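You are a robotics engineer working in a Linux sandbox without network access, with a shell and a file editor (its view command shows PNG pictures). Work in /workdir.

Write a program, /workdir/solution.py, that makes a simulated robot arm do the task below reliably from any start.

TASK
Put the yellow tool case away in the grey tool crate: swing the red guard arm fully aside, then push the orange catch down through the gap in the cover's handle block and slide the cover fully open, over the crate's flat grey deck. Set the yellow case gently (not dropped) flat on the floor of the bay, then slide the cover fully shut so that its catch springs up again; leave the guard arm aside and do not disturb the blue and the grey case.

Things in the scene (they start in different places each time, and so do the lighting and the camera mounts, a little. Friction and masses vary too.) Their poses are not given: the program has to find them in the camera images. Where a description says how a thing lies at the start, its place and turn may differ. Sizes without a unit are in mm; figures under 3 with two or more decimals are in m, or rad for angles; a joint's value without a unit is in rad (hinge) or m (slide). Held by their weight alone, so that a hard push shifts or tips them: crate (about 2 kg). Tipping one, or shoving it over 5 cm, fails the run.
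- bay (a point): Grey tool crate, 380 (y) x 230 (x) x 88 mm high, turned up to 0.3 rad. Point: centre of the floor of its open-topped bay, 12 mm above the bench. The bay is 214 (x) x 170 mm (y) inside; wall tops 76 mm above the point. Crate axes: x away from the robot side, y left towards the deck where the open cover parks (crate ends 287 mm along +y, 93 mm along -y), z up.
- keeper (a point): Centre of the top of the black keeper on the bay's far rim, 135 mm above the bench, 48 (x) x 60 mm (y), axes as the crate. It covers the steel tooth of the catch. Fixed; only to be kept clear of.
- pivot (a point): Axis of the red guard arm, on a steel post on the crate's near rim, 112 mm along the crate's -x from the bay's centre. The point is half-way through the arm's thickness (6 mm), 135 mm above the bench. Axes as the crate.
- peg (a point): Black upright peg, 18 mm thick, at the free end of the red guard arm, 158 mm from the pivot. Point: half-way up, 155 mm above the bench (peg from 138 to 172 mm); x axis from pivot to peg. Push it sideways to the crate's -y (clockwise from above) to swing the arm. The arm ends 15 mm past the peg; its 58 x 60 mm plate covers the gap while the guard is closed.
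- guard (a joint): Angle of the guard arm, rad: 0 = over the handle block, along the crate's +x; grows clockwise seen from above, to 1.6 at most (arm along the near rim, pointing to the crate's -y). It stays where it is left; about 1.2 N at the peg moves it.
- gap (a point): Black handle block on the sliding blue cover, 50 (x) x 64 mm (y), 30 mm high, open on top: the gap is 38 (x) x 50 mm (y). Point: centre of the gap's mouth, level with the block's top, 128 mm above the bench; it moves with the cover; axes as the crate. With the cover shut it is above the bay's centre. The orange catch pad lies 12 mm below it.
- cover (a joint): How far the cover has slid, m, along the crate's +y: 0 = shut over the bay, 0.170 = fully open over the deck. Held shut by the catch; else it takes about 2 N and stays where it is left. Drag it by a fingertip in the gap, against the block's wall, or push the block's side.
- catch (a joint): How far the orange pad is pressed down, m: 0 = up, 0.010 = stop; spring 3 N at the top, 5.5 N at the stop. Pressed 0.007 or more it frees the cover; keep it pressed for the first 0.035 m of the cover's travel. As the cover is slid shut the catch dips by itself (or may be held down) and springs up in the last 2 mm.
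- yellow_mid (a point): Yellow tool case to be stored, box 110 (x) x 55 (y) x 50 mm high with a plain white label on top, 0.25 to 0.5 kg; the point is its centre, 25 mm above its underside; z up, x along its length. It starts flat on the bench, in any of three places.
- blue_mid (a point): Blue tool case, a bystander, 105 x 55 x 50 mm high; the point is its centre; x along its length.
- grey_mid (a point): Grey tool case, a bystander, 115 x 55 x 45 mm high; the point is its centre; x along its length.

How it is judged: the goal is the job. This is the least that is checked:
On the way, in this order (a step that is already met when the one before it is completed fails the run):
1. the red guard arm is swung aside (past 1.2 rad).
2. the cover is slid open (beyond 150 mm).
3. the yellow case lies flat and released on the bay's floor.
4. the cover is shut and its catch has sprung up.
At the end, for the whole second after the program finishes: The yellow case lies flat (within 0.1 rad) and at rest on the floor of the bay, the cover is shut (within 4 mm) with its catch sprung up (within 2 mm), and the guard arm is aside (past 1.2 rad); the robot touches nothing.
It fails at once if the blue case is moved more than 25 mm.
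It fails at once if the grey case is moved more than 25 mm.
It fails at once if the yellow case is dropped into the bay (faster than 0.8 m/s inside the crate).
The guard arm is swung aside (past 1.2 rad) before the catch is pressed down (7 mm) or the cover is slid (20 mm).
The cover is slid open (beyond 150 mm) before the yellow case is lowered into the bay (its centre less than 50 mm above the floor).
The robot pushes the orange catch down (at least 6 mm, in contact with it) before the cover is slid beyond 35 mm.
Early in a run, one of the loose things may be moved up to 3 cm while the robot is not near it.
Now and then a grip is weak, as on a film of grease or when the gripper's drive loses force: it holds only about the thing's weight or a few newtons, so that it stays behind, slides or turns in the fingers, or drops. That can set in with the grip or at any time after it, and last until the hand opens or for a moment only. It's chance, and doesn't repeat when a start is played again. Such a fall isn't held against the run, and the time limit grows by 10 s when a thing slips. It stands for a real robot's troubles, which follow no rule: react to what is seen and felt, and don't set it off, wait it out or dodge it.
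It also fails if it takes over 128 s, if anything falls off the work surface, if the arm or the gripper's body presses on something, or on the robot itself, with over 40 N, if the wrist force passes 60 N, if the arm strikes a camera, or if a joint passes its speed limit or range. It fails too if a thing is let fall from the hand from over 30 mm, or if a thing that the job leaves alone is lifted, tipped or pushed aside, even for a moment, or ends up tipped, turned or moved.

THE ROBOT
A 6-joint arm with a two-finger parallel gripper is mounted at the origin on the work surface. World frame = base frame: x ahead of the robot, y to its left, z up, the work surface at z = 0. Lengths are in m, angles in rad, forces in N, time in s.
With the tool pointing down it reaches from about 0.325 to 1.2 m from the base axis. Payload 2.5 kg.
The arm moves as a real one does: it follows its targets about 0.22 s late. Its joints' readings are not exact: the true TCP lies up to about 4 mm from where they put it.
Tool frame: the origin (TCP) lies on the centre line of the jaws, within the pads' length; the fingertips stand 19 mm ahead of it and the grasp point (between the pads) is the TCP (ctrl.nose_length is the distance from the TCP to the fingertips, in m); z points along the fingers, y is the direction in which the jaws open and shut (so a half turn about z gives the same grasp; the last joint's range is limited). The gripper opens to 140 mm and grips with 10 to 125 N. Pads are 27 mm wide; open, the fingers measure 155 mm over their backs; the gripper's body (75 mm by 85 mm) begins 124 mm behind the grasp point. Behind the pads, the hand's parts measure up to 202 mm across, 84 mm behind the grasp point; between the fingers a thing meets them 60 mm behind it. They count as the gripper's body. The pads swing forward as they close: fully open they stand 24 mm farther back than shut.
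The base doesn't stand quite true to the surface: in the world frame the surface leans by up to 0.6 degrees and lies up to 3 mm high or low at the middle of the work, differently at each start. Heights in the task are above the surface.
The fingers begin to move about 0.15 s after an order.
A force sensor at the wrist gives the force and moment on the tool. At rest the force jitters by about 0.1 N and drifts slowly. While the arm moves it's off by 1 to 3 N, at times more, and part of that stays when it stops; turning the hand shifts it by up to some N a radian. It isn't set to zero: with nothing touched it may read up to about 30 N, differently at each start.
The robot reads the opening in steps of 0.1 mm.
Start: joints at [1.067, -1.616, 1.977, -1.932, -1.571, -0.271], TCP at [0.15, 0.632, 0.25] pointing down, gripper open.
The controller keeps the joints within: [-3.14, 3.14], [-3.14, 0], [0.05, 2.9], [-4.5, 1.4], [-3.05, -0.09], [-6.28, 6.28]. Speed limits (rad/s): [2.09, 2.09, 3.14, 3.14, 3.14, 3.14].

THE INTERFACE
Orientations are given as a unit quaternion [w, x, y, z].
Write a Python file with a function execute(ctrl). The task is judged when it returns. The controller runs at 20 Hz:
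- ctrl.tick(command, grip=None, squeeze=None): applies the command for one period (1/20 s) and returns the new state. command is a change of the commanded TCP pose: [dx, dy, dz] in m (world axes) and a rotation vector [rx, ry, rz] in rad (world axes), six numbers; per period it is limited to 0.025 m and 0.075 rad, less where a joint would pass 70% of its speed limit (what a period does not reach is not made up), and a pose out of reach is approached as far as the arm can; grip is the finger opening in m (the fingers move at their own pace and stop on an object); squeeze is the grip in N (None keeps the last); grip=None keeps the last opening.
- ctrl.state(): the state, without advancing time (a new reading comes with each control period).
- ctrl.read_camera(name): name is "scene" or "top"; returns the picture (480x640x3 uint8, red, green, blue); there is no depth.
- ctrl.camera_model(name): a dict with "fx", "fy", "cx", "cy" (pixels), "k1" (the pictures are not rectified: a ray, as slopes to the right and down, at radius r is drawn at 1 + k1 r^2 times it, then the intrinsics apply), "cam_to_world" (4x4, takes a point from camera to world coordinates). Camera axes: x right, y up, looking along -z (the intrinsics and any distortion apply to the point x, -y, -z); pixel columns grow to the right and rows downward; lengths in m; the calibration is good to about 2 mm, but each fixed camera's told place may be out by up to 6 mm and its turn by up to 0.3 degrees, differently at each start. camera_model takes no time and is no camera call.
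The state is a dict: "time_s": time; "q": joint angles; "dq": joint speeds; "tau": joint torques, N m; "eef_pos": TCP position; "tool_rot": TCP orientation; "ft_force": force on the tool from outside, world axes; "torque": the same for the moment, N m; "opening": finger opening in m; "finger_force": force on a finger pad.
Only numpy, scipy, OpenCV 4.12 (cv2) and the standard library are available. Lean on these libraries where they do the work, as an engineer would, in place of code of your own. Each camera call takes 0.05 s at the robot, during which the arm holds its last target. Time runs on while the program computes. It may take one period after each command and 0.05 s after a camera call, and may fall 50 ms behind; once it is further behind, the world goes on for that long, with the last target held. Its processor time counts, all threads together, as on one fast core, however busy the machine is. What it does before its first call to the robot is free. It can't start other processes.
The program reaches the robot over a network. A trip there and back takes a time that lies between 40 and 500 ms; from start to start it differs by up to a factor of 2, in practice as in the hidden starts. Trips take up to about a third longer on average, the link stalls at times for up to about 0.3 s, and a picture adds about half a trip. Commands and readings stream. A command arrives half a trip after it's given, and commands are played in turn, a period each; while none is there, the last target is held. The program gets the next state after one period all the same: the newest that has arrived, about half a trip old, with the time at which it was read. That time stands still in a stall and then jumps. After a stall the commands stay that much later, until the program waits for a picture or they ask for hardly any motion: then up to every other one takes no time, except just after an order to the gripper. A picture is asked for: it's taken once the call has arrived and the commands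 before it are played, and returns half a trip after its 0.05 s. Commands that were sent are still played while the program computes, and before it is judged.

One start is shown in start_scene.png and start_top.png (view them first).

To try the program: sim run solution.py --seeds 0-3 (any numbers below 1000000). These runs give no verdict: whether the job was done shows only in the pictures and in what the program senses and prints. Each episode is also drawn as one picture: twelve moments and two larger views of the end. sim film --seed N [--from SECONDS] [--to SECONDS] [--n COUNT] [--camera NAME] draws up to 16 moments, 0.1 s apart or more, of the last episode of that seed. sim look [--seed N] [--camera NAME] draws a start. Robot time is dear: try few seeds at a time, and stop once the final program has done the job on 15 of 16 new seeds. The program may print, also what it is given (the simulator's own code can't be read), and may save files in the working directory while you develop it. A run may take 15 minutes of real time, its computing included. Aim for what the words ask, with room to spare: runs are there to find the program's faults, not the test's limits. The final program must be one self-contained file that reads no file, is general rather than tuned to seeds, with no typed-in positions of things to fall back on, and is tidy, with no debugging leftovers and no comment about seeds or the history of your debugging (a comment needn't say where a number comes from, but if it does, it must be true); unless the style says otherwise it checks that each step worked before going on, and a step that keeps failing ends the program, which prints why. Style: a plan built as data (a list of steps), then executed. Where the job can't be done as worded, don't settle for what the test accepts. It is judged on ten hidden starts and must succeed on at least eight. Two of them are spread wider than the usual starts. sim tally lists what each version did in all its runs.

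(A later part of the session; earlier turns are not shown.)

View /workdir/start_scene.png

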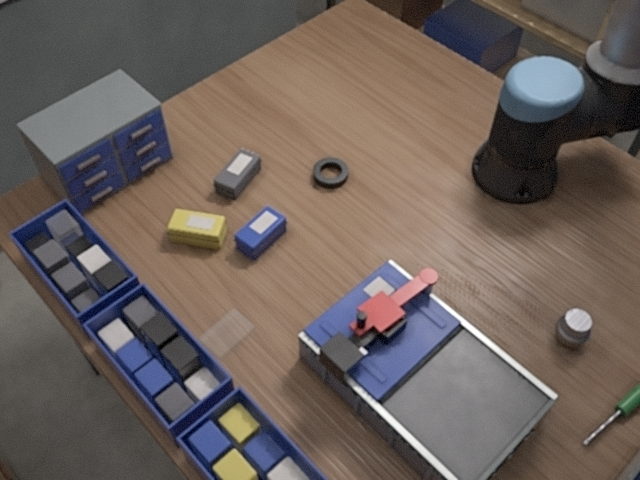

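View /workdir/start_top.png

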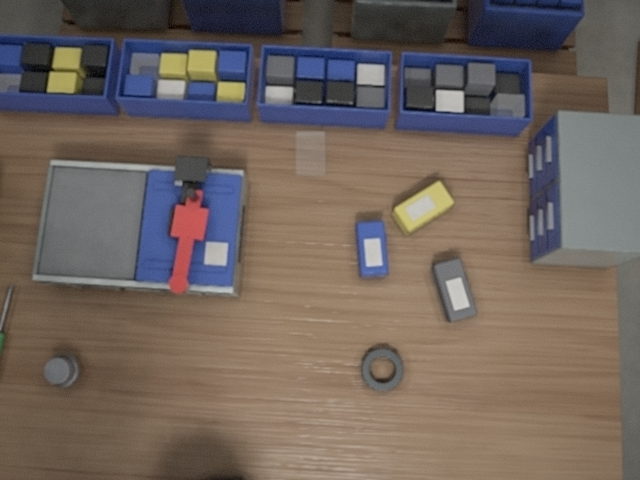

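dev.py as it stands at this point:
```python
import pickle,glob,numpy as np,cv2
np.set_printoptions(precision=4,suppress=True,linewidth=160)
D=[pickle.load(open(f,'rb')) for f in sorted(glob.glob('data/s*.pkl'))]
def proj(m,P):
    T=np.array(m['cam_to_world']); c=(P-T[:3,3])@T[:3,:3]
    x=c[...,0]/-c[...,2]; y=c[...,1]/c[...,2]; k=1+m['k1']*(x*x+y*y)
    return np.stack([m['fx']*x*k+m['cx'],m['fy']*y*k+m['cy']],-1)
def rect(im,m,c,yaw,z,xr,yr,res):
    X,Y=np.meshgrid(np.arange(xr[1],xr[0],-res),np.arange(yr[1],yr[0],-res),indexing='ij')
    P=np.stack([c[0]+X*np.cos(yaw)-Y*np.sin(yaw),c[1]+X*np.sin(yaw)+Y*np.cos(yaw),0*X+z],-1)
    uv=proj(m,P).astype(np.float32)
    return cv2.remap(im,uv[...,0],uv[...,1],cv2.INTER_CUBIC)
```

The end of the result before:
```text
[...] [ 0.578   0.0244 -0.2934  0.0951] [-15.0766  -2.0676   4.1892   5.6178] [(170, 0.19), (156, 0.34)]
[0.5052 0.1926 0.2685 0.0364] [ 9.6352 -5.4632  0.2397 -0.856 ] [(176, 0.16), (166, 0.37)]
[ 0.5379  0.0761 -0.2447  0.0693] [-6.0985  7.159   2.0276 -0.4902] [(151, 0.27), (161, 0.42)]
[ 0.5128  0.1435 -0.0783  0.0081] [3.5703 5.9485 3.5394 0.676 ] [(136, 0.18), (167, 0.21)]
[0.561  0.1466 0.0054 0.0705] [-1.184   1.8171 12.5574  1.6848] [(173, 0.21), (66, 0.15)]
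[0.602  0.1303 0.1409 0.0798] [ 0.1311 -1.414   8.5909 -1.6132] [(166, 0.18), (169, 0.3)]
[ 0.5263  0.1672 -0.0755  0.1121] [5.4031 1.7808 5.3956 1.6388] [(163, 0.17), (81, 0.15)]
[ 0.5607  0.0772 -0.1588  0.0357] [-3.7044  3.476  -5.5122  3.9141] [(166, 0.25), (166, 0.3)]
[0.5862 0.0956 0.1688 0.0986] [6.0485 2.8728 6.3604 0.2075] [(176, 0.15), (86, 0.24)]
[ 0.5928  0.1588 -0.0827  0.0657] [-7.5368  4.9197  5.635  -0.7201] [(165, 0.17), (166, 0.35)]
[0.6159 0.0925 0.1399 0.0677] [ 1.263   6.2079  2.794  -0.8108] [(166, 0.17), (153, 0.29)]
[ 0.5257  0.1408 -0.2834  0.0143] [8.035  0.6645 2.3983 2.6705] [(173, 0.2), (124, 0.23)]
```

```bash
cd /workdir; cat > base.py <<'E'
from dataclasses import dataclass, replace

import cv2
import numpy as np
from scipy.ndimage import gaussian_filter1d
from scipy.optimize import least_squares
from scipy.spatial.transform import Rotation

cv2.setNumThreads(1)

# Sizes in m. Crate frame: origin on the bench under the bay's centre.
PIVOT = np.array([-0.112, 0.0, 0.0])
GUARD_TOP = 0.138
COVER_TOP = 0.098
DT = 0.05

# Colour differences (weights of red, green, blue) in which each paint stands out.
RED, BLUE, YELLOW = (1, -1, 0), (-1, 0, 1), (0, 1, -1)


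class StepFailed(Exception):
    """A step did not have the effect it should."""


def rot_z(angle):
    c, s = np.cos(angle), np.sin(angle)
    return np.array([[c, -s, 0.0], [s, c, 0.0], [0.0, 0.0, 1.0]])


def wrap(angle, period=2 * np.pi):
    return (angle + period / 2) % period - period / 2


class Camera:
    def __init__(self, model):
        pose = np.array(model["cam_to_world"], float)
        self.rot = pose[:3, :3] * [1, -1, -1]
        self.pos = pose[:3, 3].copy()
        self.matrix = np.array([[model["fx"], 0, model["cx"]], [0, model["fy"], model["cy"]], [0, 0, 1]])
        self.k1 = model["k1"]
        self.image = None

    def project(self, points):
        local = (np.asarray(points) - self.pos) @ self.rot
        slopes = local[..., :2] / local[..., 2:]
        slopes = slopes * (1 + self.k1 * (slopes ** 2).sum(-1, keepdims=True))
        return slopes * np.diag(self.matrix)[:2] + self.matrix[:2, 2]

    def on_plane(self, pixels, height):
        slopes = cv2.undistortPoints(np.asarray(pixels, float).reshape(-1, 1, 2), self.matrix,
                                     np.array([self.k1, 0, 0, 0]))[:, 0]
        rays = np.c_[slopes, np.ones(len(slopes))] @ self.rot.T
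        return self.pos + rays * (height - self.pos[2]) / rays[:, 2:]

    def blobs(self, hue, spread, saturation, height, least):
        hsv = cv2.cvtColor(cv2.GaussianBlur(self.image, (3, 3), 0), cv2.COLOR_RGB2HSV)
        near = np.abs(wrap(2 * np.arange(256) - hue, 360)) <= spread
        mask = near[hsv[..., 0]] & (hsv[..., 1] > 255 * saturation) & (hsv[..., 2] > 50)
        return self.patches(mask, height, least)

    def patches(self, mask, height, least):
        _, labels, stats, _ = cv2.connectedComponentsWithStats(mask.astype(np.uint8))
        found = []
        for label, (left, top, width, rows, area) in enumerate(stats):
            if label and area >= least:
                inside = np.argwhere(labels[top:top + rows, left:left + width] == label)
                found.append(self.on_plane(inside[:, ::-1] + [left, top], height))
        return sorted(found, key=len, reverse=True)

    def find_edges(self, edges, reach):
        pixels = self.project(edges[:, :3])
        along = self.project(edges[:, :3] + 1e-3 * edges[:, 3:6]) - pixels
        normals = np.c_[-along[:, 1], along[:, 0]] / np.linalg.norm(along, axis=1, keepdims=True)
        steps = np.arange(-reach - 2, reach + 2.01, 0.2)
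        grid = (pixels[:, None] + steps[:, None] * normals[:, None]).astype(np.float32)
        colours = cv2.remap(self.image.astype(np.float32), grid, None, cv2.INTER_LINEAR, borderMode=cv2.BORDER_REPLICATE)
        fall = -5 * gaussian_filter1d((colours * edges[:, None, 6:]).sum(-1), 3.5, order=1)[:, 10:-10]
        best = fall.argmax(1)
        found = (fall.max(1) > 7) & (best > 0) & (best < fall.shape[1] - 1)
        return pixels + steps[10 + best, None] * normals, normals, found


def fit_outline(camera, outline, guess, spread, reaches=(7, 4, 2.5, 2)):
    guess, spread = np.array(guess, float), np.array(spread, float)
    change = np.zeros(len(guess))
    for reach in reaches:
        pixels, normals, found = camera.find_edges(outline(guess + change * spread), reach)

        def misses(change):
            drawn = camera.project(outline(guess + change * spread)[:, :3])
            return np.r_[((drawn - pixels) * normals).sum(1) * found, 0.3 * change]

        result = least_squares(misses, change, loss="soft_l1" if reach > 3 else "cauchy", f_scale=reach / 5, max_nfev=8)
        change = result.x
    return guess + change * spread, found & (np.abs(result.fun[:len(found)]) < 0.8)


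def edge_points(corners, height, colour, spacing=0.007):
    rows = []
    for a, b in zip(corners, corners[1:]):
        a, b = np.array([*a, height]), np.array([*b, height])
        length = np.linalg.norm(b - a)
        for s in np.linspace(0.004, length - 0.004, max(1, int(length / spacing))) if length > 0.01 else [length / 2]:
            rows.append([*(a + (b - a) * s / length), *(b - a) / length, *colour])
    return np.array(rows)


def rectangle(x0, x1, y0, y1):
    return [(x0, y0), (x1, y0), (x1, y1), (x0, y1), (x0, y0)]


def guard_edges():
    side = [(0.142, 0.014), (0.142, 0.031), (0.082, 0.031), (0.082, 0.014), (0.009, 0.014)]
    hub = [(0.0168 * np.cos(a), 0.0168 * np.sin(a)) for a in np.linspace(1.3, 2 * np.pi - 1.3, 12)]
    return edge_points(side + hub + [(x, -y) for x, y in side[::-1]], GUARD_TOP, RED, 0.005)


GUARD_EDGES = guard_edges()
COVER_EDGES = np.vstack([edge_points(rectangle(-0.107, 0.107, -0.0894, 0.0894), COVER_TOP, BLUE),
                         edge_points(rectangle(-0.0699, -0.0259, -0.0756, -0.0335)[::-1], 0.1005, BLUE)])


def moved(edges, angle, shift):
    turn = rot_z(angle).T
    return np.hstack([edges[:, :3] @ turn + shift, edges[:, 3:6] @ turn, edges[:, 6:]])


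def crate_outline(pose):
    x, y, yaw, guard, cover = pose
    parts = np.vstack([moved(GUARD_EDGES, -guard, PIVOT), moved(COVER_EDGES, 0, [0, cover, 0])])
    return moved(parts, yaw, [x, y, 0])


def search_crate(camera):
    best = (None, np.zeros(1))
    for patch in camera.blobs(355, 14, 0.25, GUARD_TOP, 500)[:2]:
        centre = patch.mean(0)
        axis = np.linalg.eigh(np.cov(patch.T))[1][:, -1]
        axis *= np.sign(axis[0])
        pivot = centre + axis * (np.percentile((patch - centre) @ axis, 0.5) + 0.015)
        for guard in (0.03, 0.1, 0.17):
            yaw = np.arctan2(axis[1], axis[0]) + guard
            x, y, _ = pivot - rot_z(yaw) @ PIVOT
            fit = fit_outline(camera, crate_outline, [x, y, yaw, guard, 0], [0.02, 0.02, 0.2, 0.2, 0])
            best = max(best, fit, key=lambda f: f[1].mean())
            if best[1].mean() > 0.65:
                return best
    return best


class Arm:
    def __init__(self, ctrl):
        self.ctrl = ctrl
        self.state = ctrl.state()
        self.target = np.array(self.state["eef_pos"], float)
        x_axis = Rotation.from_quat(self.state["tool_rot"], scalar_first=True).as_matrix()[:, 0]
        self.yaw = np.arctan2(x_axis[1], x_axis[0])

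    def tick(self, shift=(0, 0, 0), turn=0.0, **hand):
        self.state = self.ctrl.tick([*shift, 0.0, 0.0, turn], **hand)
        self.target = self.target + shift
        self.yaw += turn

    def wait(self, s):
        for _ in range(round(s / DT)): self.tick()

    def move(self, goal, yaw=None, speed=0.3):
        shift = np.array(goal) - self.target
        turn = 0.0 if yaw is None else yaw - self.yaw
        d = np.linalg.norm(shift)
        T = max(1.5 * d / speed, 1.5 * abs(turn) / 1.2, np.sqrt(6 * d / 1.0), DT)
        u = np.linspace(0, 1, int(np.ceil(T / DT)) + 1)
        for share in np.diff(u * u * (3 - 2 * u)):
            self.tick(shift * share, turn * share)
E
cat > t1.py <<'E'
from dev import D
from base import *
import time
for d in D:
  for n in ('top','scene'):
    c=Camera(d[n+'_m']); c.image=d[n][0]; t=time.time(); p,s=search_crate(c); print(n,p,s.mean().round(2),round(time.time()-t,2))
E
python3 t1.py
cat > e1_.py <<'E'
import pickle
def execute(ctrl):
    log=[];pics=[]
    arm=Arm(ctrl); tk=arm.tick
    def tick(*a,**k):
        tk(*a,**k); s=arm.state; log.append([s['time_s'],*arm.target,*s['eef_pos'],*s['ft_force'],s['opening'],s['finger_force'],*s['torque']])
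    arm.tick=tick
    cams={n:Camera(ctrl.camera_model(n)) for n in('top','scene')}
    def snap(tag):
        for n,c in cams.items(): c.image=ctrl.read_camera(n)
        arm.tick()
        pics.append((tag,arm.state,[c.image for c in cams.values()]))
    snap('start')
    P=np.mean([search_crate(c)[0] for c in cams.values()],0); print(P)
    W=lambda p:rot_z(P[2])@p+[P[0],P[1],0.019]
    def push(a): return W(PIVOT+rot_z(-a)@[0.158,0.0165,0.150]),P[2]-a+np.pi
    try:
        arm.tick(grip=0.0,squeeze=40)
        p,y=push(P[3]-0.15); arm.move(p+[0,0,.06],y); arm.move(p); arm.wait(.7); snap('pre')
        a=P[3]-.15
        for end in (0.4,0.9,1.45):
            while a<end:
                a+=0.02; p,y=push(a); arm.tick(p-arm.target,y-arm.yaw)
            arm.wait(.8); snap('g%.3f'%a)
        p,y=push(a-.05); arm.move(p,y); arm.move(p+[0,0,.06])
        arm.move([0.35,0.45,0.26],P[2]+np.pi/2); arm.wait(.4); snap('aside')
        arm.move(W([0,0,.2])); arm.move(W([0,0,.14])); arm.wait(1); snap('hover')
        f0=arm.state['ft_force']
        while arm.state['ft_force'][2]-f0[2]<8 and arm.target[2]>0.112: arm.tick([0,0,-0.0002])
        arm.wait(1.5); snap('pressed')
        arm.move(arm.target+[0,0,.001]); arm.wait(1)
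        if arm.target[2]<0.135:
            arm.move(arm.target+rot_z(P[2])@[0,.16,0],speed=0.05); arm.wait(1); snap('open')
            f0=arm.state['ft_force']
            for i in range(130):
                if (arm.state['ft_force']-f0)@rot_z(P[2])[:,1]<-5: break
                arm.tick(rot_z(P[2])@[0,.00025,0])
            arm.wait(1); arm.move(arm.target+rot_z(P[2])@[0,-.005,0])
        arm.move(arm.target+[0,0,.1]); arm.tick(grip=0.08); arm.move([0.5,-0.1,0.25],0.8); arm.wait(.6); snap('hand'); arm.move([0.35,0.45,0.26]); arm.wait(.4); snap('end')
    finally:
        pickle.dump((np.array(log),pics,P,[ctrl.camera_model(n) for n in cams]),open('data/e1.pkl','wb'))
E
cat base.py e1_.py > e1.py; sim run e1.py --seeds 5
```

```text
top [ 0.5781  0.0244 -0.2943  0.0968  0.    ] 0.92 0.03
scene [ 0.5631  0.0222 -0.2881  0.1016  0.    ] 0.82 0.02
top [0.5051 0.1926 0.2678 0.0374 0.    ] 0.92 0.02
scene [0.5148 0.1872 0.2697 0.0349 0.    ] 0.87 0.02
top [ 0.5378  0.0762 -0.2451  0.0704  0.    ] 0.89 0.02
scene [ 0.5317  0.0833 -0.2425  0.0701  0.    ] 0.79 0.02
top [ 0.5128  0.1439 -0.0748  0.0112  0.    ] 0.89 0.02
scene [ 0.5162  0.1495 -0.0753  0.0086  0.    ] 0.87 0.02
top [0.561  0.1467 0.0049 0.0711 0.    ] 0.9 0.02
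scene [0.559  0.1487 0.0174 0.0754 0.    ] 0.83 0.02
top [0.6021 0.1304 0.1403 0.0807 0.    ] 0.91 0.02
scene [0.6021 0.1289 0.1491 0.0801 0.    ] 0.84 0.02
top [ 0.5263  0.1674 -0.0748  0.1133  0.    ] 0.9 0.02
scene [ 0.5323  0.1692 -0.0699  0.1192  0.    ] 0.81 0.02
top [ 0.5607  0.0773 -0.1582  0.0364  0.    ] 0.9 0.02
scene [ 0.557   0.0807 -0.1648  0.0408  0.    ] 0.84 0.02
top [0.5862 0.0956 0.1684 0.0997 0.    ] 0.91 0.02
scene [0.5919 0.0981 0.1713 0.0971 0.    ] 0.8 0.02
top [ 0.5927  0.159  -0.0828  0.0682  0.    ] 0.9 0.02
scene [ 0.585   0.1638 -0.0768  0.0676  0.    ] 0.82 0.02
top [0.6159 0.0925 0.1392 0.0676 0.    ] 0.92 0.02
scene [0.6171 0.0987 0.1432 0.0669 0.    ] 0.84 0.02
top [ 0.5257  0.1409 -0.2827  0.0148  0.    ] 0.92 0.02
scene [ 0.5339  0.1414 -0.2811  0.0157  0.    ] 0.75 0.02
seed 5: ran (56.46 s)
  peaks (forces smoothed over 0.04 s; joint_speed as a share of its limit): {'wrist_N': 41.65, 'joint_speed': 0.44}
  printed:
    [0.60210585 0.12964071 0.1445938  0.08008617 0.        ]
seed 5 drawn, picture: /workdir/pics/film_13_5.png
1 run
```

```bash
cd /workdir; python3 -c "import matplotlib" ; cat > v1.py <<'E'
from dev import *
log,pics,P,M=pickle.load(open('data/e1.pkl','rb'))
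print([(p[0],round(p[1]['time_s'],1)) for p in pics])
ims=[np.hstack(p[2]) for p in pics[1:11]]
cv2.imwrite('pics/a.png',cv2.resize(np.vstack([np.hstack(ims[i:i+2]) for i in range(0,10,2)]),None,fx=.8,fy=.8,interpolation=cv2.INTER_AREA)[...,::-1])
for r in log[::5]: print('%.2f'%r[0],(r[1:4]*1e3).round(1),((r[4:7]-r[1:4])*1e3).round(1),(r[7:10]-log[0,7:10]).round(1),(r[10]*1e3).round(1),r[11].round(1))
E
python3 v1.py
```

View /workdir/pics/a.png

```text
[('start', 0.7), ('pre', 6.3), ('g0.410', 9.1), ('g0.910', 12.0), ('g1.450', 14.9), ('aside', 19.6), ('hover', 24.1), ('pressed', 35.1), ('open', 42.8), ('hand', 50.7), ('end', 54.8)]
0.68 [150.  632.5 250.2] [ 0. -0.  0.] [0. 0. 0.] 140.0 0.0
0.93 [154.7 627.9 250. ] [-4.8  4.5  0.2] [-0.1 -0.1  0.1] 140.0 0.0
1.18 [172.9 610.6 249.2] [-22.1  21.1   1. ] [-0.5  0.6 -0. ] 109.4 0.0
1.43 [202.5 582.4 247.9] [-42.3  40.4   1.8] [-0.4 -0.  -0.2] 46.8 0.0
1.68 [241.4 545.3 246.3] [-59.5  57.    2.6] [-0.2  0.9 -0.1] 0.0 0.0
1.93 [287.2 501.7 244.3] [-72.8  70.    3.2] [-0.3  0.4 -0.1] 0.0 0.0
2.18 [337.7 453.5 242.1] [-82.2  79.3   3.7] [-0.4 -0.7  0.2] 0.0 0.0
2.43 [390.7 403.  239.8] [-88.   85.1   3.9] [-2.  -2.4 -0.4] 0.0 0.0
2.68 [443.9 352.2 237.5] [-89.9  87.1   4. ] [ 0.2 -0.2  1.7] 0.0 0.0
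2.93 [495.1 303.4 235.3] [-88.1  85.5   3.9] [ 1.6 -2.2 -0.2] 0.0 0.0
3.18 [542.1 258.7 233.3] [-83.   80.5   3.6] [ 0.2 -2.3  1.5] 0.0 0.0
3.43 [582.5 220.1 231.6] [-74.6  72.4   3.3] [-2.2 -2.1  0.4] 0.0 0.0
3.68 [614.1 190.  230.2] [-61.3  59.4   2.8] [ 0.2 -0.4 -0.4] 0.0 0.0
3.93 [634.8 170.3 229.3] [-44.8  43.3   2. ] [-0.3 -4.   0.8] 0.0 0.0
4.18 [642.1 163.3 229. ] [-28.9  27.8   1.3] [ 0.1 -1.9  0.2] 0.0 0.0
4.43 [642.1 163.3 206.4] [-9.2  8.9 23. ] [ 0.7 -1.4  0.5] 0.0 0.0
4.68 [642.1 163.3 173.4] [-1.1  1.2 54.1] [-0.  -1.9  0.5] 0.0 0.0
4.93 [642.1 163.3 169. ] [ 0.1  0.1 36.9] [-1.  -1.1 -0. ] 0.0 0.0
5.18 [642.1 163.3 169. ] [-0.1 -0.   8.2] [ 0.1 -2.3 -0.1] 0.0 0.0
5.43 [642.1 163.3 169. ] [-0.1 -0.   0.8] [-0.2 -1.9 -0.2] 0.0 0.0
6.46 [644.9 154.1 169. ] [-2.7  9.1 -0. ] [ 0.  -2.  -0.1] 0.0 0.0
6.71 [648.1 138.6 169. ] [-5.5 22.9  0. ] [-0.6 -1.4  0.4] 0.0 0.0
6.96 [649.9 122.8 169. ] [-3.9 26.5  0. ] [-0.1 -1.5 -0.8] 0.0 0.0
7.21 [650.  106.9 169. ] [-1.4 27.4 -0.1] [-2.2  0.2  0.5] -0.0 0.6
7.46 [648.5  91.1 169. ] [ 1.2 27.7 -0.1] [-0.9 -1.1 -0.2] -0.0 0.6
7.71 [648.1  88.  169. ] [ 1.4 15.  -0.2] [-1.  -0.6 -0.7] -0.0 0.6
7.96 [648.1  88.  169. ] [ 0.2  2.5 -0.1] [-1.3 -0.2 -0.7] -0.0 0.6
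8.21 [648.1  88.  169. ] [-0.1  0.3 -0.1] [-1.4  0.1 -0.2] -0.0 0.5
9.22 [646.9  81.7 169. ] [ 1.   6.4 -0.1] [-1.3  0.  -0.4] -0.0 0.5
9.47 [643.   66.3 169. ] [ 4.9 21.2 -0.1] [-1.2  0.8 -0.9] -0.0 0.6
9.72 [637.5  51.4 169. ] [ 8.1 25.4 -0.1] [ 0.1  0.5 -0.8] -0.0 0.6
9.97 [630.6  37.1 169. ] [10.7 24.9 -0.1] [-1.3  0.5 -0.9] -0.0 0.6
10.22 [622.3  23.6 169. ] [13.3 24.1 -0.1] [-0.2  0.5 -0.8] -0.0 0.6
10.47 [616.6  15.9 169. ] [11.7 17.8 -0.1] [-0.2  1.3 -1.2] -0.0 0.6
10.72 [616.6  15.9 169. ] [ 3.3  4.9 -0.1] [-0.3  0.3 -1. ] -0.0 0.6
10.97 [616.6  15.9 169. ] [ 0.3  0.6 -0.1] [-0.5  0.7 -0.3] -0.0 0.5
11.97 [616.6  15.9 169. ] [-0.1  0.1 -0.1] [-0.3  0.7 -0.3] -0.0 0.5
12.22 [606.3   3.9 169. ] [10.3 12.2 -0.1] [-0.3  0.6 -0.5] -0.0 0.5
12.47 [594.7  -7.  169. ] [18.  18.4 -0.1] [ 0.7  1.3 -0.9] -0.0 0.6
12.72 [582.2 -16.8 169. ] [20.9 17.7 -0.1] [ 0.6  0.5 -1. ] -0.0 0.6
12.97 [568.7 -25.2 169. ] [22.7 15.7 -0.1] [-0.6  0.1 -1.7] -0.0 0.6
13.22 [554.5 -32.2 169. ] [24.2 13.3 -0. ] [ 0.2  0.8 -2.4] -0.0 0.6
13.47 [548.6 -34.6 169. ] [16.4  7.7 -0. ] [ 0.6  0.3 -0.4] -0.0 0.6
13.72 [548.6 -34.6 169. ] [ 3.5  1.6 -0. ] [ 1.  -0.5 -1.2] -0.0 0.6
13.97 [548.6 -34.6 169. ] [ 0.4  0.2 -0. ] [ 0.6  0.2 -0.9] -0.0 0.6
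14.97 [549.4 -34.3 169. ] [-0.8 -0.2 -0. ] [ 0.7  0.3 -0.7] -0.0 0.6
15.22 [556.  -31.6 170.2] [-7.3 -3.  -1.2] [ 0.4  0.1 -0.6] -0.0 0.5
15.47 [556.  -31.6 199. ] [ -3.2  -1.4 -30. ] [-1.  -0.2 -0. ] -0.0 0.0
15.72 [556.  -31.6 227.8] [ -0.5  -0.1 -49. ] [-0.2 -0.5 -1.4] -0.0 0.0
15.97 [552.6 -23.8 229.5] [  3.5  -7.9 -21.1] [-1.2 -1.1  0.6] -0.0 0.0
16.23 [540.2   5.4 231.4] [ 15.5 -35.9  -4.9] [-0.1 -1.2  0.1] -0.0 0.0
16.48 [520.4  51.5 234.3] [ 28.9 -67.3  -4.6] [ 0.7 -1.1  0.1] -0.0 0.0
16.73 [495.5 109.7 238.1] [ 39.6 -91.8  -5.9] [ 0.1 -1.1 -0. ] -0.0 0.0
16.98 [467.5 175.2 242.3] [  46.9 -108.    -6.9] [ 1.2 -0.8  1.8] -0.0 0.0
17.23 [438.4 243.2 246.7] [  50.6 -115.8   -7.4] [ 0.9 -1.4  0.1] -0.0 0.0
17.48 [410.4 308.7 250.9] [  50.6 -115.2   -7.4] [-0.  -0.5 -0.4] -0.0 0.0
17.73 [385.5 366.9 254.7] [  46.8 -106.4   -6.9] [ 0.1 -0.7 -0.5] -0.0 0.0
17.98 [365.8 413.1 257.6] [ 39.3 -89.1  -5.7] [ 0.2 -0.6 -1. ] -0.0 0.0
18.23 [353.3 442.2 259.5] [ 27.9 -63.3  -4. ] [-1.3  0.   0.1] -0.0 0.0
18.48 [350. 450. 260.] [ 13.1 -29.6  -1.8] [ 1.  -1.2  0.2] -0.0 0.0
18.73 [350. 450. 260.] [ 2.8 -6.1 -0.3] [-0.4 -0.1  0.2] -0.0 0.0
19.73 [351.7 447.8 259.7] [-1.7  2.2  0.3] [-0.3 -0.4  0.1] -0.0 0.0
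19.98 [369.5 425.2 256.8] [-19.4  24.7   3.2] [-0.4 -0.4  0.2] -0.0 0.0
20.23 [402.1 383.7 251.5] [-45.6  58.1   7.5] [-1.1  0.3 -0.3] -0.0 0.0
20.48 [444.1 330.4 244.7] [-65.4  83.7  10.7] [-1.3  1.3  0.8] -0.0 0.0
20.73 [489.9 272.3 237.3] [-76.   97.7  12.5] [-0.3 -2.1 -0.3] -0.0 0.0
20.98 [534.  216.2 230.1] [-77.1  99.6  12.7] [ 0.3 -1.2  0.8] -0.0 0.0
21.23 [571.  169.2 224.1] [-68.8  89.2  11.4] [ 0.8 -0.   0.8] -0.0 0.0
21.48 [595.4 138.2 220.1] [-51.2  66.5   8.5] [ 0.5 -1.  -0.1] -0.0 0.0
21.73 [602.1 129.6 218. ] [-24.5  32.    5.1] [ 0.4 -1.4  0.3] -0.0 0.0
21.98 [602.1 129.6 192.5] [-5.1  6.7 27.4] [-0.  -1.3  0.2] -0.0 0.0
22.23 [602.1 129.6 162.8] [-0.3  0.7 48.4] [ 0.5 -0.2  0.9] -0.0 0.0
22.48 [602.1 129.6 159. ] [ 0.2  0.  24.3] [-0.9 -0.2  0.2] -0.0 0.0
22.73 [602.1 129.6 159. ] [-0.1  0.   3.6] [-0.2  0.   0. ] -0.0 0.0
22.98 [602.1 129.6 159. ] [-0.   0.   0.3] [-0.2 -0.4 -0.1] -0.0 0.0
23.23 [602.1 129.6 159. ] [-0.  0.  0.] [-0.3 -0.4  0.1] -0.0 0.0
24.23 [602.1 129.6 158.6] [-0.   0.   0.4] [-0.3 -0.5  0. ] -0.0 0.0
24.48 [602.1 129.6 157.6] [ 0.  -0.   1.4] [-0.2 -0.5 -0.1] -0.0 0.0
24.73 [602.1 129.6 156.6] [0.  0.  1.7] [-0.3 -0.7 -0.2] -0.0 0.0
24.98 [602.1 129.6 155.6] [0.  0.  1.7] [-0.2 -0.6  0.1] -0.0 0.0
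25.23 [602.1 129.6 154.6] [0.  0.  1.7] [-0.1 -0.6  0. ] -0.0 0.0
25.48 [602.1 129.6 153.6] [ 0.  -0.   1.7] [-0.2 -0.4  0.2] -0.0 0.0
25.73 [602.1 129.6 152.6] [0.  0.  1.7] [-0.  -0.2  0.3] -0.0 0.0
25.98 [602.1 129.6 151.6] [-0.  -0.   1.7] [-0.3 -0.6  0.2] -0.0 0.0
26.23 [602.1 129.6 150.6] [-0.  -0.   1.7] [-0.2 -0.4  0.3] -0.0 0.0
26.48 [602.1 129.6 149.6] [0.  0.  1.7] [-0.1 -0.3 -0. ] -0.0 0.0
26.73 [602.1 129.6 148.6] [-0.  -0.   1.7] [-0.4 -0.6  0.2] -0.0 0.0
26.98 [602.1 129.6 147.6] [ 0.  -0.   1.7] [-0.3 -0.3  0.3] -0.0 0.0
27.23 [602.1 129.6 146.6] [-0.   0.   1.7] [-0.  -0.2  0.3] -0.0 0.0
27.48 [602.1 129.6 145.6] [ 0.  -0.   1.7] [-0.1 -0.4  0.1] -0.0 0.0
27.73 [602.1 129.6 144.6] [-0.   0.   1.7] [-0.3 -0.3  0.1] -0.0 0.0
27.98 [602.1 129.6 143.6] [-0.  -0.   1.7] [-0.1 -0.2  0.2] -0.0 0.0
28.23 [602.1 129.6 142.6] [-0.   0.   1.7] [-0.2 -0.3  0.2] -0.0 0.0
28.48 [602.1 129.6 141.6] [-0.   0.   1.7] [-0.4 -0.2  0. ] -0.0 0.0
28.73 [602.1 129.6 140.6] [-0.  -0.   1.7] [-0.4 -0.4  0.3] -0.0 0.0
28.98 [602.1 129.6 139.6] [-0.   0.   1.7] [-0.2 -0.6 -0. ] -0.0 0.0
29.23 [602.1 129.6 138.6] [-0.   0.   1.7] [-0.2 -0.3  0.1] -0.0 0.0
29.48 [602.1 129.6 137.6] [-0.   0.   1.7] [-0.4 -0.5  0.2] -0.0 0.0
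29.73 [602.1 129.6 136.6] [-0.  -0.   1.7] [-0.6 -0.7  0.2] -0.0 0.0
29.98 [602.1 129.6 135.6] [-0.   0.   1.7] [-0.3 -0.6  0.3] -0.0 0.0
30.23 [602.1 129.6 134.6] [0.  0.  1.8] [-1.5 -0.2  2.9] -0.0 1.2
30.48 [602.1 129.6 133.6] [0.  0.  1.9] [-1.6 -0.2  3. ] -0.0 1.4
30.73 [602.1 129.6 132.6] [0.1 0.  1.9] [-1.5 -0.1  3.2] -0.0 1.5
30.98 [602.1 129.6 131.6] [0.1 0.  1.9] [-1.7 -0.1  3.2] -0.0 1.6
31.23 [602.1 129.6 130.6] [0.1 0.  1.9] [-2.  -0.3  3.6] -0.0 1.7
31.48 [602.1 129.6 129.6] [0.1 0.  1.9] [-2.   0.   3.7] -0.0 1.9
31.73 [602.1 129.6 128.6] [0.1 0.  1.9] [-2.2 -0.2  3.9] -0.0 2.0
31.98 [602.1 129.6 127.6] [0.1 0.  1.9] [-2.4 -0.1  4.4] -0.0 2.1
32.23 [602.1 129.6 126.6] [0.1 0.  1.9] [-2.4  0.3  4.8] -0.0 2.2
32.48 [602.1 129.6 125.6] [0.1 0.1 1.9] [-2.8  0.1  4.9] -0.0 2.3
32.73 [602.1 129.6 124.6] [0.1 0.1 2. ] [-3.2  0.2  7.2] -0.0 3.8
32.98 [602.1 129.6 124.4] [0.3 0.1 1.8] [-13.7   0.2  25.5] 0.0 12.7
33.23 [602.1 129.6 124.4] [0.9 0.  1.7] [-13.5   0.3  31.5] 0.0 15.7
33.48 [602.1 129.6 124.4] [0.9 0.  1.6] [-13.7   0.4  32.5] 0.0 16.1
33.73 [602.1 129.6 124.4] [0.9 0.  1.6] [-13.9   0.4  32.5] 0.0 16.2
33.98 [602.1 129.6 124.4] [1.  0.  1.6] [-13.9   0.4  32.5] 0.0 16.2
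34.23 [602.1 129.6 124.4] [1.  0.  1.6] [-13.8   0.4  32.5] 0.0 16.2
35.23 [602.1 129.6 125.4] [1.  0.  0.7] [-13.9   0.4  32.4] 0.0 16.2
35.48 [602.1 129.6 125.4] [0.9 0.  0.8] [-9.9  0.4 25. ] 0.0 12.5
35.73 [602.1 129.6 125.4] [0.7 0.  0.9] [-4.9  0.5 16.2] 0.0 8.0
35.98 [602.1 129.6 125.4] [0.7 0.  1. ] [-4.5  0.6 15.4] 0.0 7.6
36.23 [602.1 129.7 125.4] [ 0.7 -0.   1. ] [-4.3  0.5 15.2] 0.0 7.6
36.48 [601.8 131.4 125.4] [ 1.  -1.7  1. ] [-4.3  0.5 15.3] 0.0 7.6
36.73 [601.3 135.4 125.4] [ 1.5 -5.4  1. ] [-4.2 -2.8 14.8] 0.0 7.4
36.98 [600.4 141.4 125.4] [ 2.  -9.1  1. ] [-4.6 -2.8 15.3] 0.0 7.7
37.23 [599.3 149.1 125.4] [  2.5 -12.3   1. ] [-5.4 -3.3 17. ] 0.0 8.2
37.48 [597.9 158.2 125.4] [  2.9 -15.    1. ] [-6.3 -3.3 18. ] 0.0 8.9
37.73 [596.4 168.5 125.4] [  3.2 -17.3   1.1] [-7.6 -3.3 19.5] 0.0 9.8
37.98 [594.8 179.7 125.4] [  3.5 -19.1   1.1] [-8.6 -3.3 22.6] 0.0 10.9
38.23 [593.1 191.6 125.4] [  3.6 -20.4   1.2] [-11.3  -4.9  24.1] 0.0 12.1
38.48 [591.3 203.9 125.4] [  3.7 -21.2   1.3] [-12.7  -4.9  26.7] 0.0 13.4
38.73 [589.5 216.2 125.4] [  3.8 -21.6   1.3] [-15.   -5.3  29.8] 0.0 14.7
38.98 [587.7 228.4 125.4] [  3.9 -21.5   1.4] [-12.8  -4.3  28.5] 0.0 14.4
39.23 [586.  240.2 125.4] [  3.9 -20.9   1.5] [-13.5  -4.4  30.8] 0.0 15.0
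39.48 [584.4 251.2 125.4] [  3.8 -19.8   1.6] [-14.1  -4.9  31.4] 0.0 15.7
39.73 [582.9 261.4 125.4] [  3.7 -18.3   1.7] [-14.   -4.6  32.9] 0.0 16.2
39.98 [581.6 270.2 125.4] [  3.4 -16.3   1.8] [-14.3  -4.3  34.3] 0.0 16.8
40.23 [580.6 277.6 125.4] [  3.1 -13.8   1.8] [-14.4  -4.5  34.7] 0.0 17.2
40.48 [579.7 283.2 125.4] [  2.7 -10.9   1.9] [-14.7  -4.8  35. ] 0.0 17.6
40.73 [579.2 286.7 125.4] [ 2.2 -7.5  2. ] [-14.5  -4.4  36.1] 0.0 17.9
40.98 [579.1 288.  125.4] [ 1.7 -3.7  2. ] [-14.2  -5.   36.5] 0.0 18.2
41.23 [579.1 288.  125.4] [ 1.3 -0.7  2. ] [-14.8  -4.5  36.6] 0.0 18.3
41.48 [579.1 288.  125.4] [1.2 0.2 2. ] [-14.7  -4.3  36.8] 0.0 18.3
41.73 [579.1 288.  125.4] [1.2 0.3 2. ] [-14.7  -4.5  36.8] 0.0 18.3
41.98 [579.1 288.  125.4] [1.2 0.3 2. ] [-14.8  -4.3  36.8] 0.0 18.3
42.98 [578.9 289.  125.4] [ 1.3 -0.7  2. ] [-14.8  -4.3  36.7] 0.0 18.3
43.23 [578.7 290.2 125.4] [ 1.4 -1.7  2. ] [-14.8  -4.5  37. ] 0.0 18.3
43.48 [578.5 291.4 125.4] [ 1.5 -1.8  2. ] [-15.   -4.4  37. ] 0.0 18.5
43.73 [578.4 292.7 125.4] [ 1.5 -1.9  2.1] [-15.2  -4.4  37.2] 0.0 18.6
43.98 [578.2 293.9 125.4] [ 1.5 -1.9  2.1] [-15.2  -4.7  37.6] 0.0 18.7
44.23 [578.  295.1 125.4] [ 1.5 -1.9  2.1] [-15.3  -4.9  37.6] 0.0 18.8
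44.48 [577.8 296.4 125.4] [ 1.4 -1.9  2.1] [-15.7  -4.8  38.1] 0.0 18.9
44.73 [577.6 297.6 125.4] [ 1.4 -1.8  2.1] [-15.4  -4.7  38.2] 0.0 19.0
44.98 [577.5 298.9 125.4] [ 1.4 -1.8  2.1] [-16.2  -4.7  38.3] 0.0 19.1
45.23 [577.3 300.1 125.4] [ 1.7 -2.2  2.1] [-12.   -9.9  36.3] 0.0 18.0
45.48 [577.3 300.1 125.4] [ 2.  -1.3  2.2] [ -5.  -13.5  31.1] 0.0 15.5
45.73 [577.3 300.1 125.4] [ 2.1 -0.6  2.2] [ -2.2 -13.8  28.7] 0.0 14.3
45.98 [577.3 300.1 125.4] [ 2.1 -0.5  2.2] [ -2.1 -13.6  28.3] 0.0 14.2
46.23 [577.3 300.1 125.4] [ 2.1 -0.5  2.2] [ -2.2 -13.6  28.3] 0.0 14.2
46.48 [578.  295.1 126.5] [1.4 4.4 1.1] [ -2.2 -13.6  28.5] 0.0 14.2
46.73 [578.  295.1 157. ] [  1.5   3.2 -29.4] [-2.1  0.8 25.4] 0.0 12.6
46.98 [578.  295.1 202.2] [  0.5   0.5 -67.1] [1.9 1.  1.6] 0.0 1.4
47.23 [578.  295.1 225.4] [  0.2   0.1 -55.5] [-1.5 -0.1 -1.4] -0.0 0.0
47.48 [575.9 284.6 226.1] [  2.5  10.7 -16.8] [ 0.3 -0.4  1.5] -0.0 0.0
47.73 [568.4 246.4 228.4] [ 9.5 47.2 -4.6] [ 0.1 -0.   0.3] 28.6 0.0
47.98 [556.9 188.4 232. ] [17.1 85.7 -5.5] [-0.2  1.   0.4] 79.9 0.0
48.23 [543.3 119.2 236.4] [ 22.4 111.3  -6.8] [0.4 0.3 0.9] 80.1 0.0
48.48 [529.1  47.5 240.8] [ 25.  122.   -7.4] [-1.4  0.3 -1.6] 80.1 0.0
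48.73 [516.1 -18.3 244.9] [ 24.4 118.   -7.1] [ 0.8 -0.6 -0.7] 80.1 0.0
48.98 [506.  -69.4 248.1] [20.7 99.2 -6. ] [-0.8 -1.  -0.6] 80.1 0.0
49.23 [500.5 -97.3 249.8] [13.8 65.4 -4. ] [ 1.5 -0.3 -1. ] 80.1 0.0
49.48 [ 500. -100.  250.] [ 5.1 23.4 -1.4] [ 1.  -0.7 -0.2] 80.1 0.0
49.73 [ 500. -100.  250.] [ 0.8  3.3 -0.2] [ 0.3 -0.2  0.4] 80.1 0.0
50.73 [ 500. -100.  250.] [-0. -0. -0.] [ 0.3 -0.3  0.4] 80.1 0.0
50.98 [496.8 -88.4 250.2] [  3.1 -11.6  -0.2] [ 0.4 -0.3  0.4] 80.1 0.0
51.23 [488.2 -56.6 250.8] [ 11.1 -40.7  -0.7] [ 0.7 -1.3  0.2] 80.1 0.0
51.48 [475.1  -8.7 251.7] [ 19.3 -70.2  -1.3] [ 0.6 -0.6 -0.3] 80.1 0.0
51.73 [458.8  51.1 252.7] [ 25.8 -93.3  -1.7] [ 0.2 -0.9  0.5] 80.1 0.0
51.98 [440.4 118.5 254. ] [  30.6 -109.7   -1.9] [ 0.2 -0.3  0.2] 80.1 0.0
52.23 [421.1 189.2 255.3] [  33.8 -119.9   -2.1] [-0.2 -0.8  0.2] 80.1 0.0
52.48 [402.1 259.1 256.5] [  34.6 -121.9   -2.2] [-0.  -0.5  0.1] 80.1 0.0
52.73 [384.4 324.  257.7] [  33.1 -116.4   -2. ] [ 1.  -0.1 -0.4] 80.1 0.0
52.98 [369.2 379.5 258.7] [  29.5 -103.6   -1.7] [-0.2  0.5 -1.5] 80.1 0.0
53.23 [357.8 421.5 259.5] [ 23.7 -83.4  -1.3] [-0.2 -0.   0.9] 80.1 0.0
53.48 [351.2 445.7 259.9] [ 15.8 -55.6  -0.8] [-0.4 -0.9  0.2] 80.1 0.0
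53.73 [350. 450. 260.] [  6.4 -22.5  -0.3] [-0.   0.  -0.2] 80.1 0.0
53.98 [350. 450. 260.] [ 1.1 -3.8 -0. ] [ 0.5 -0.2  0.1] 80.1 0.0
Traceback (most recent call last):
  File "<string>", line 1, in <module>
    import matplotlib
ModuleNotFoundError: No module named 'matplotlib'
```

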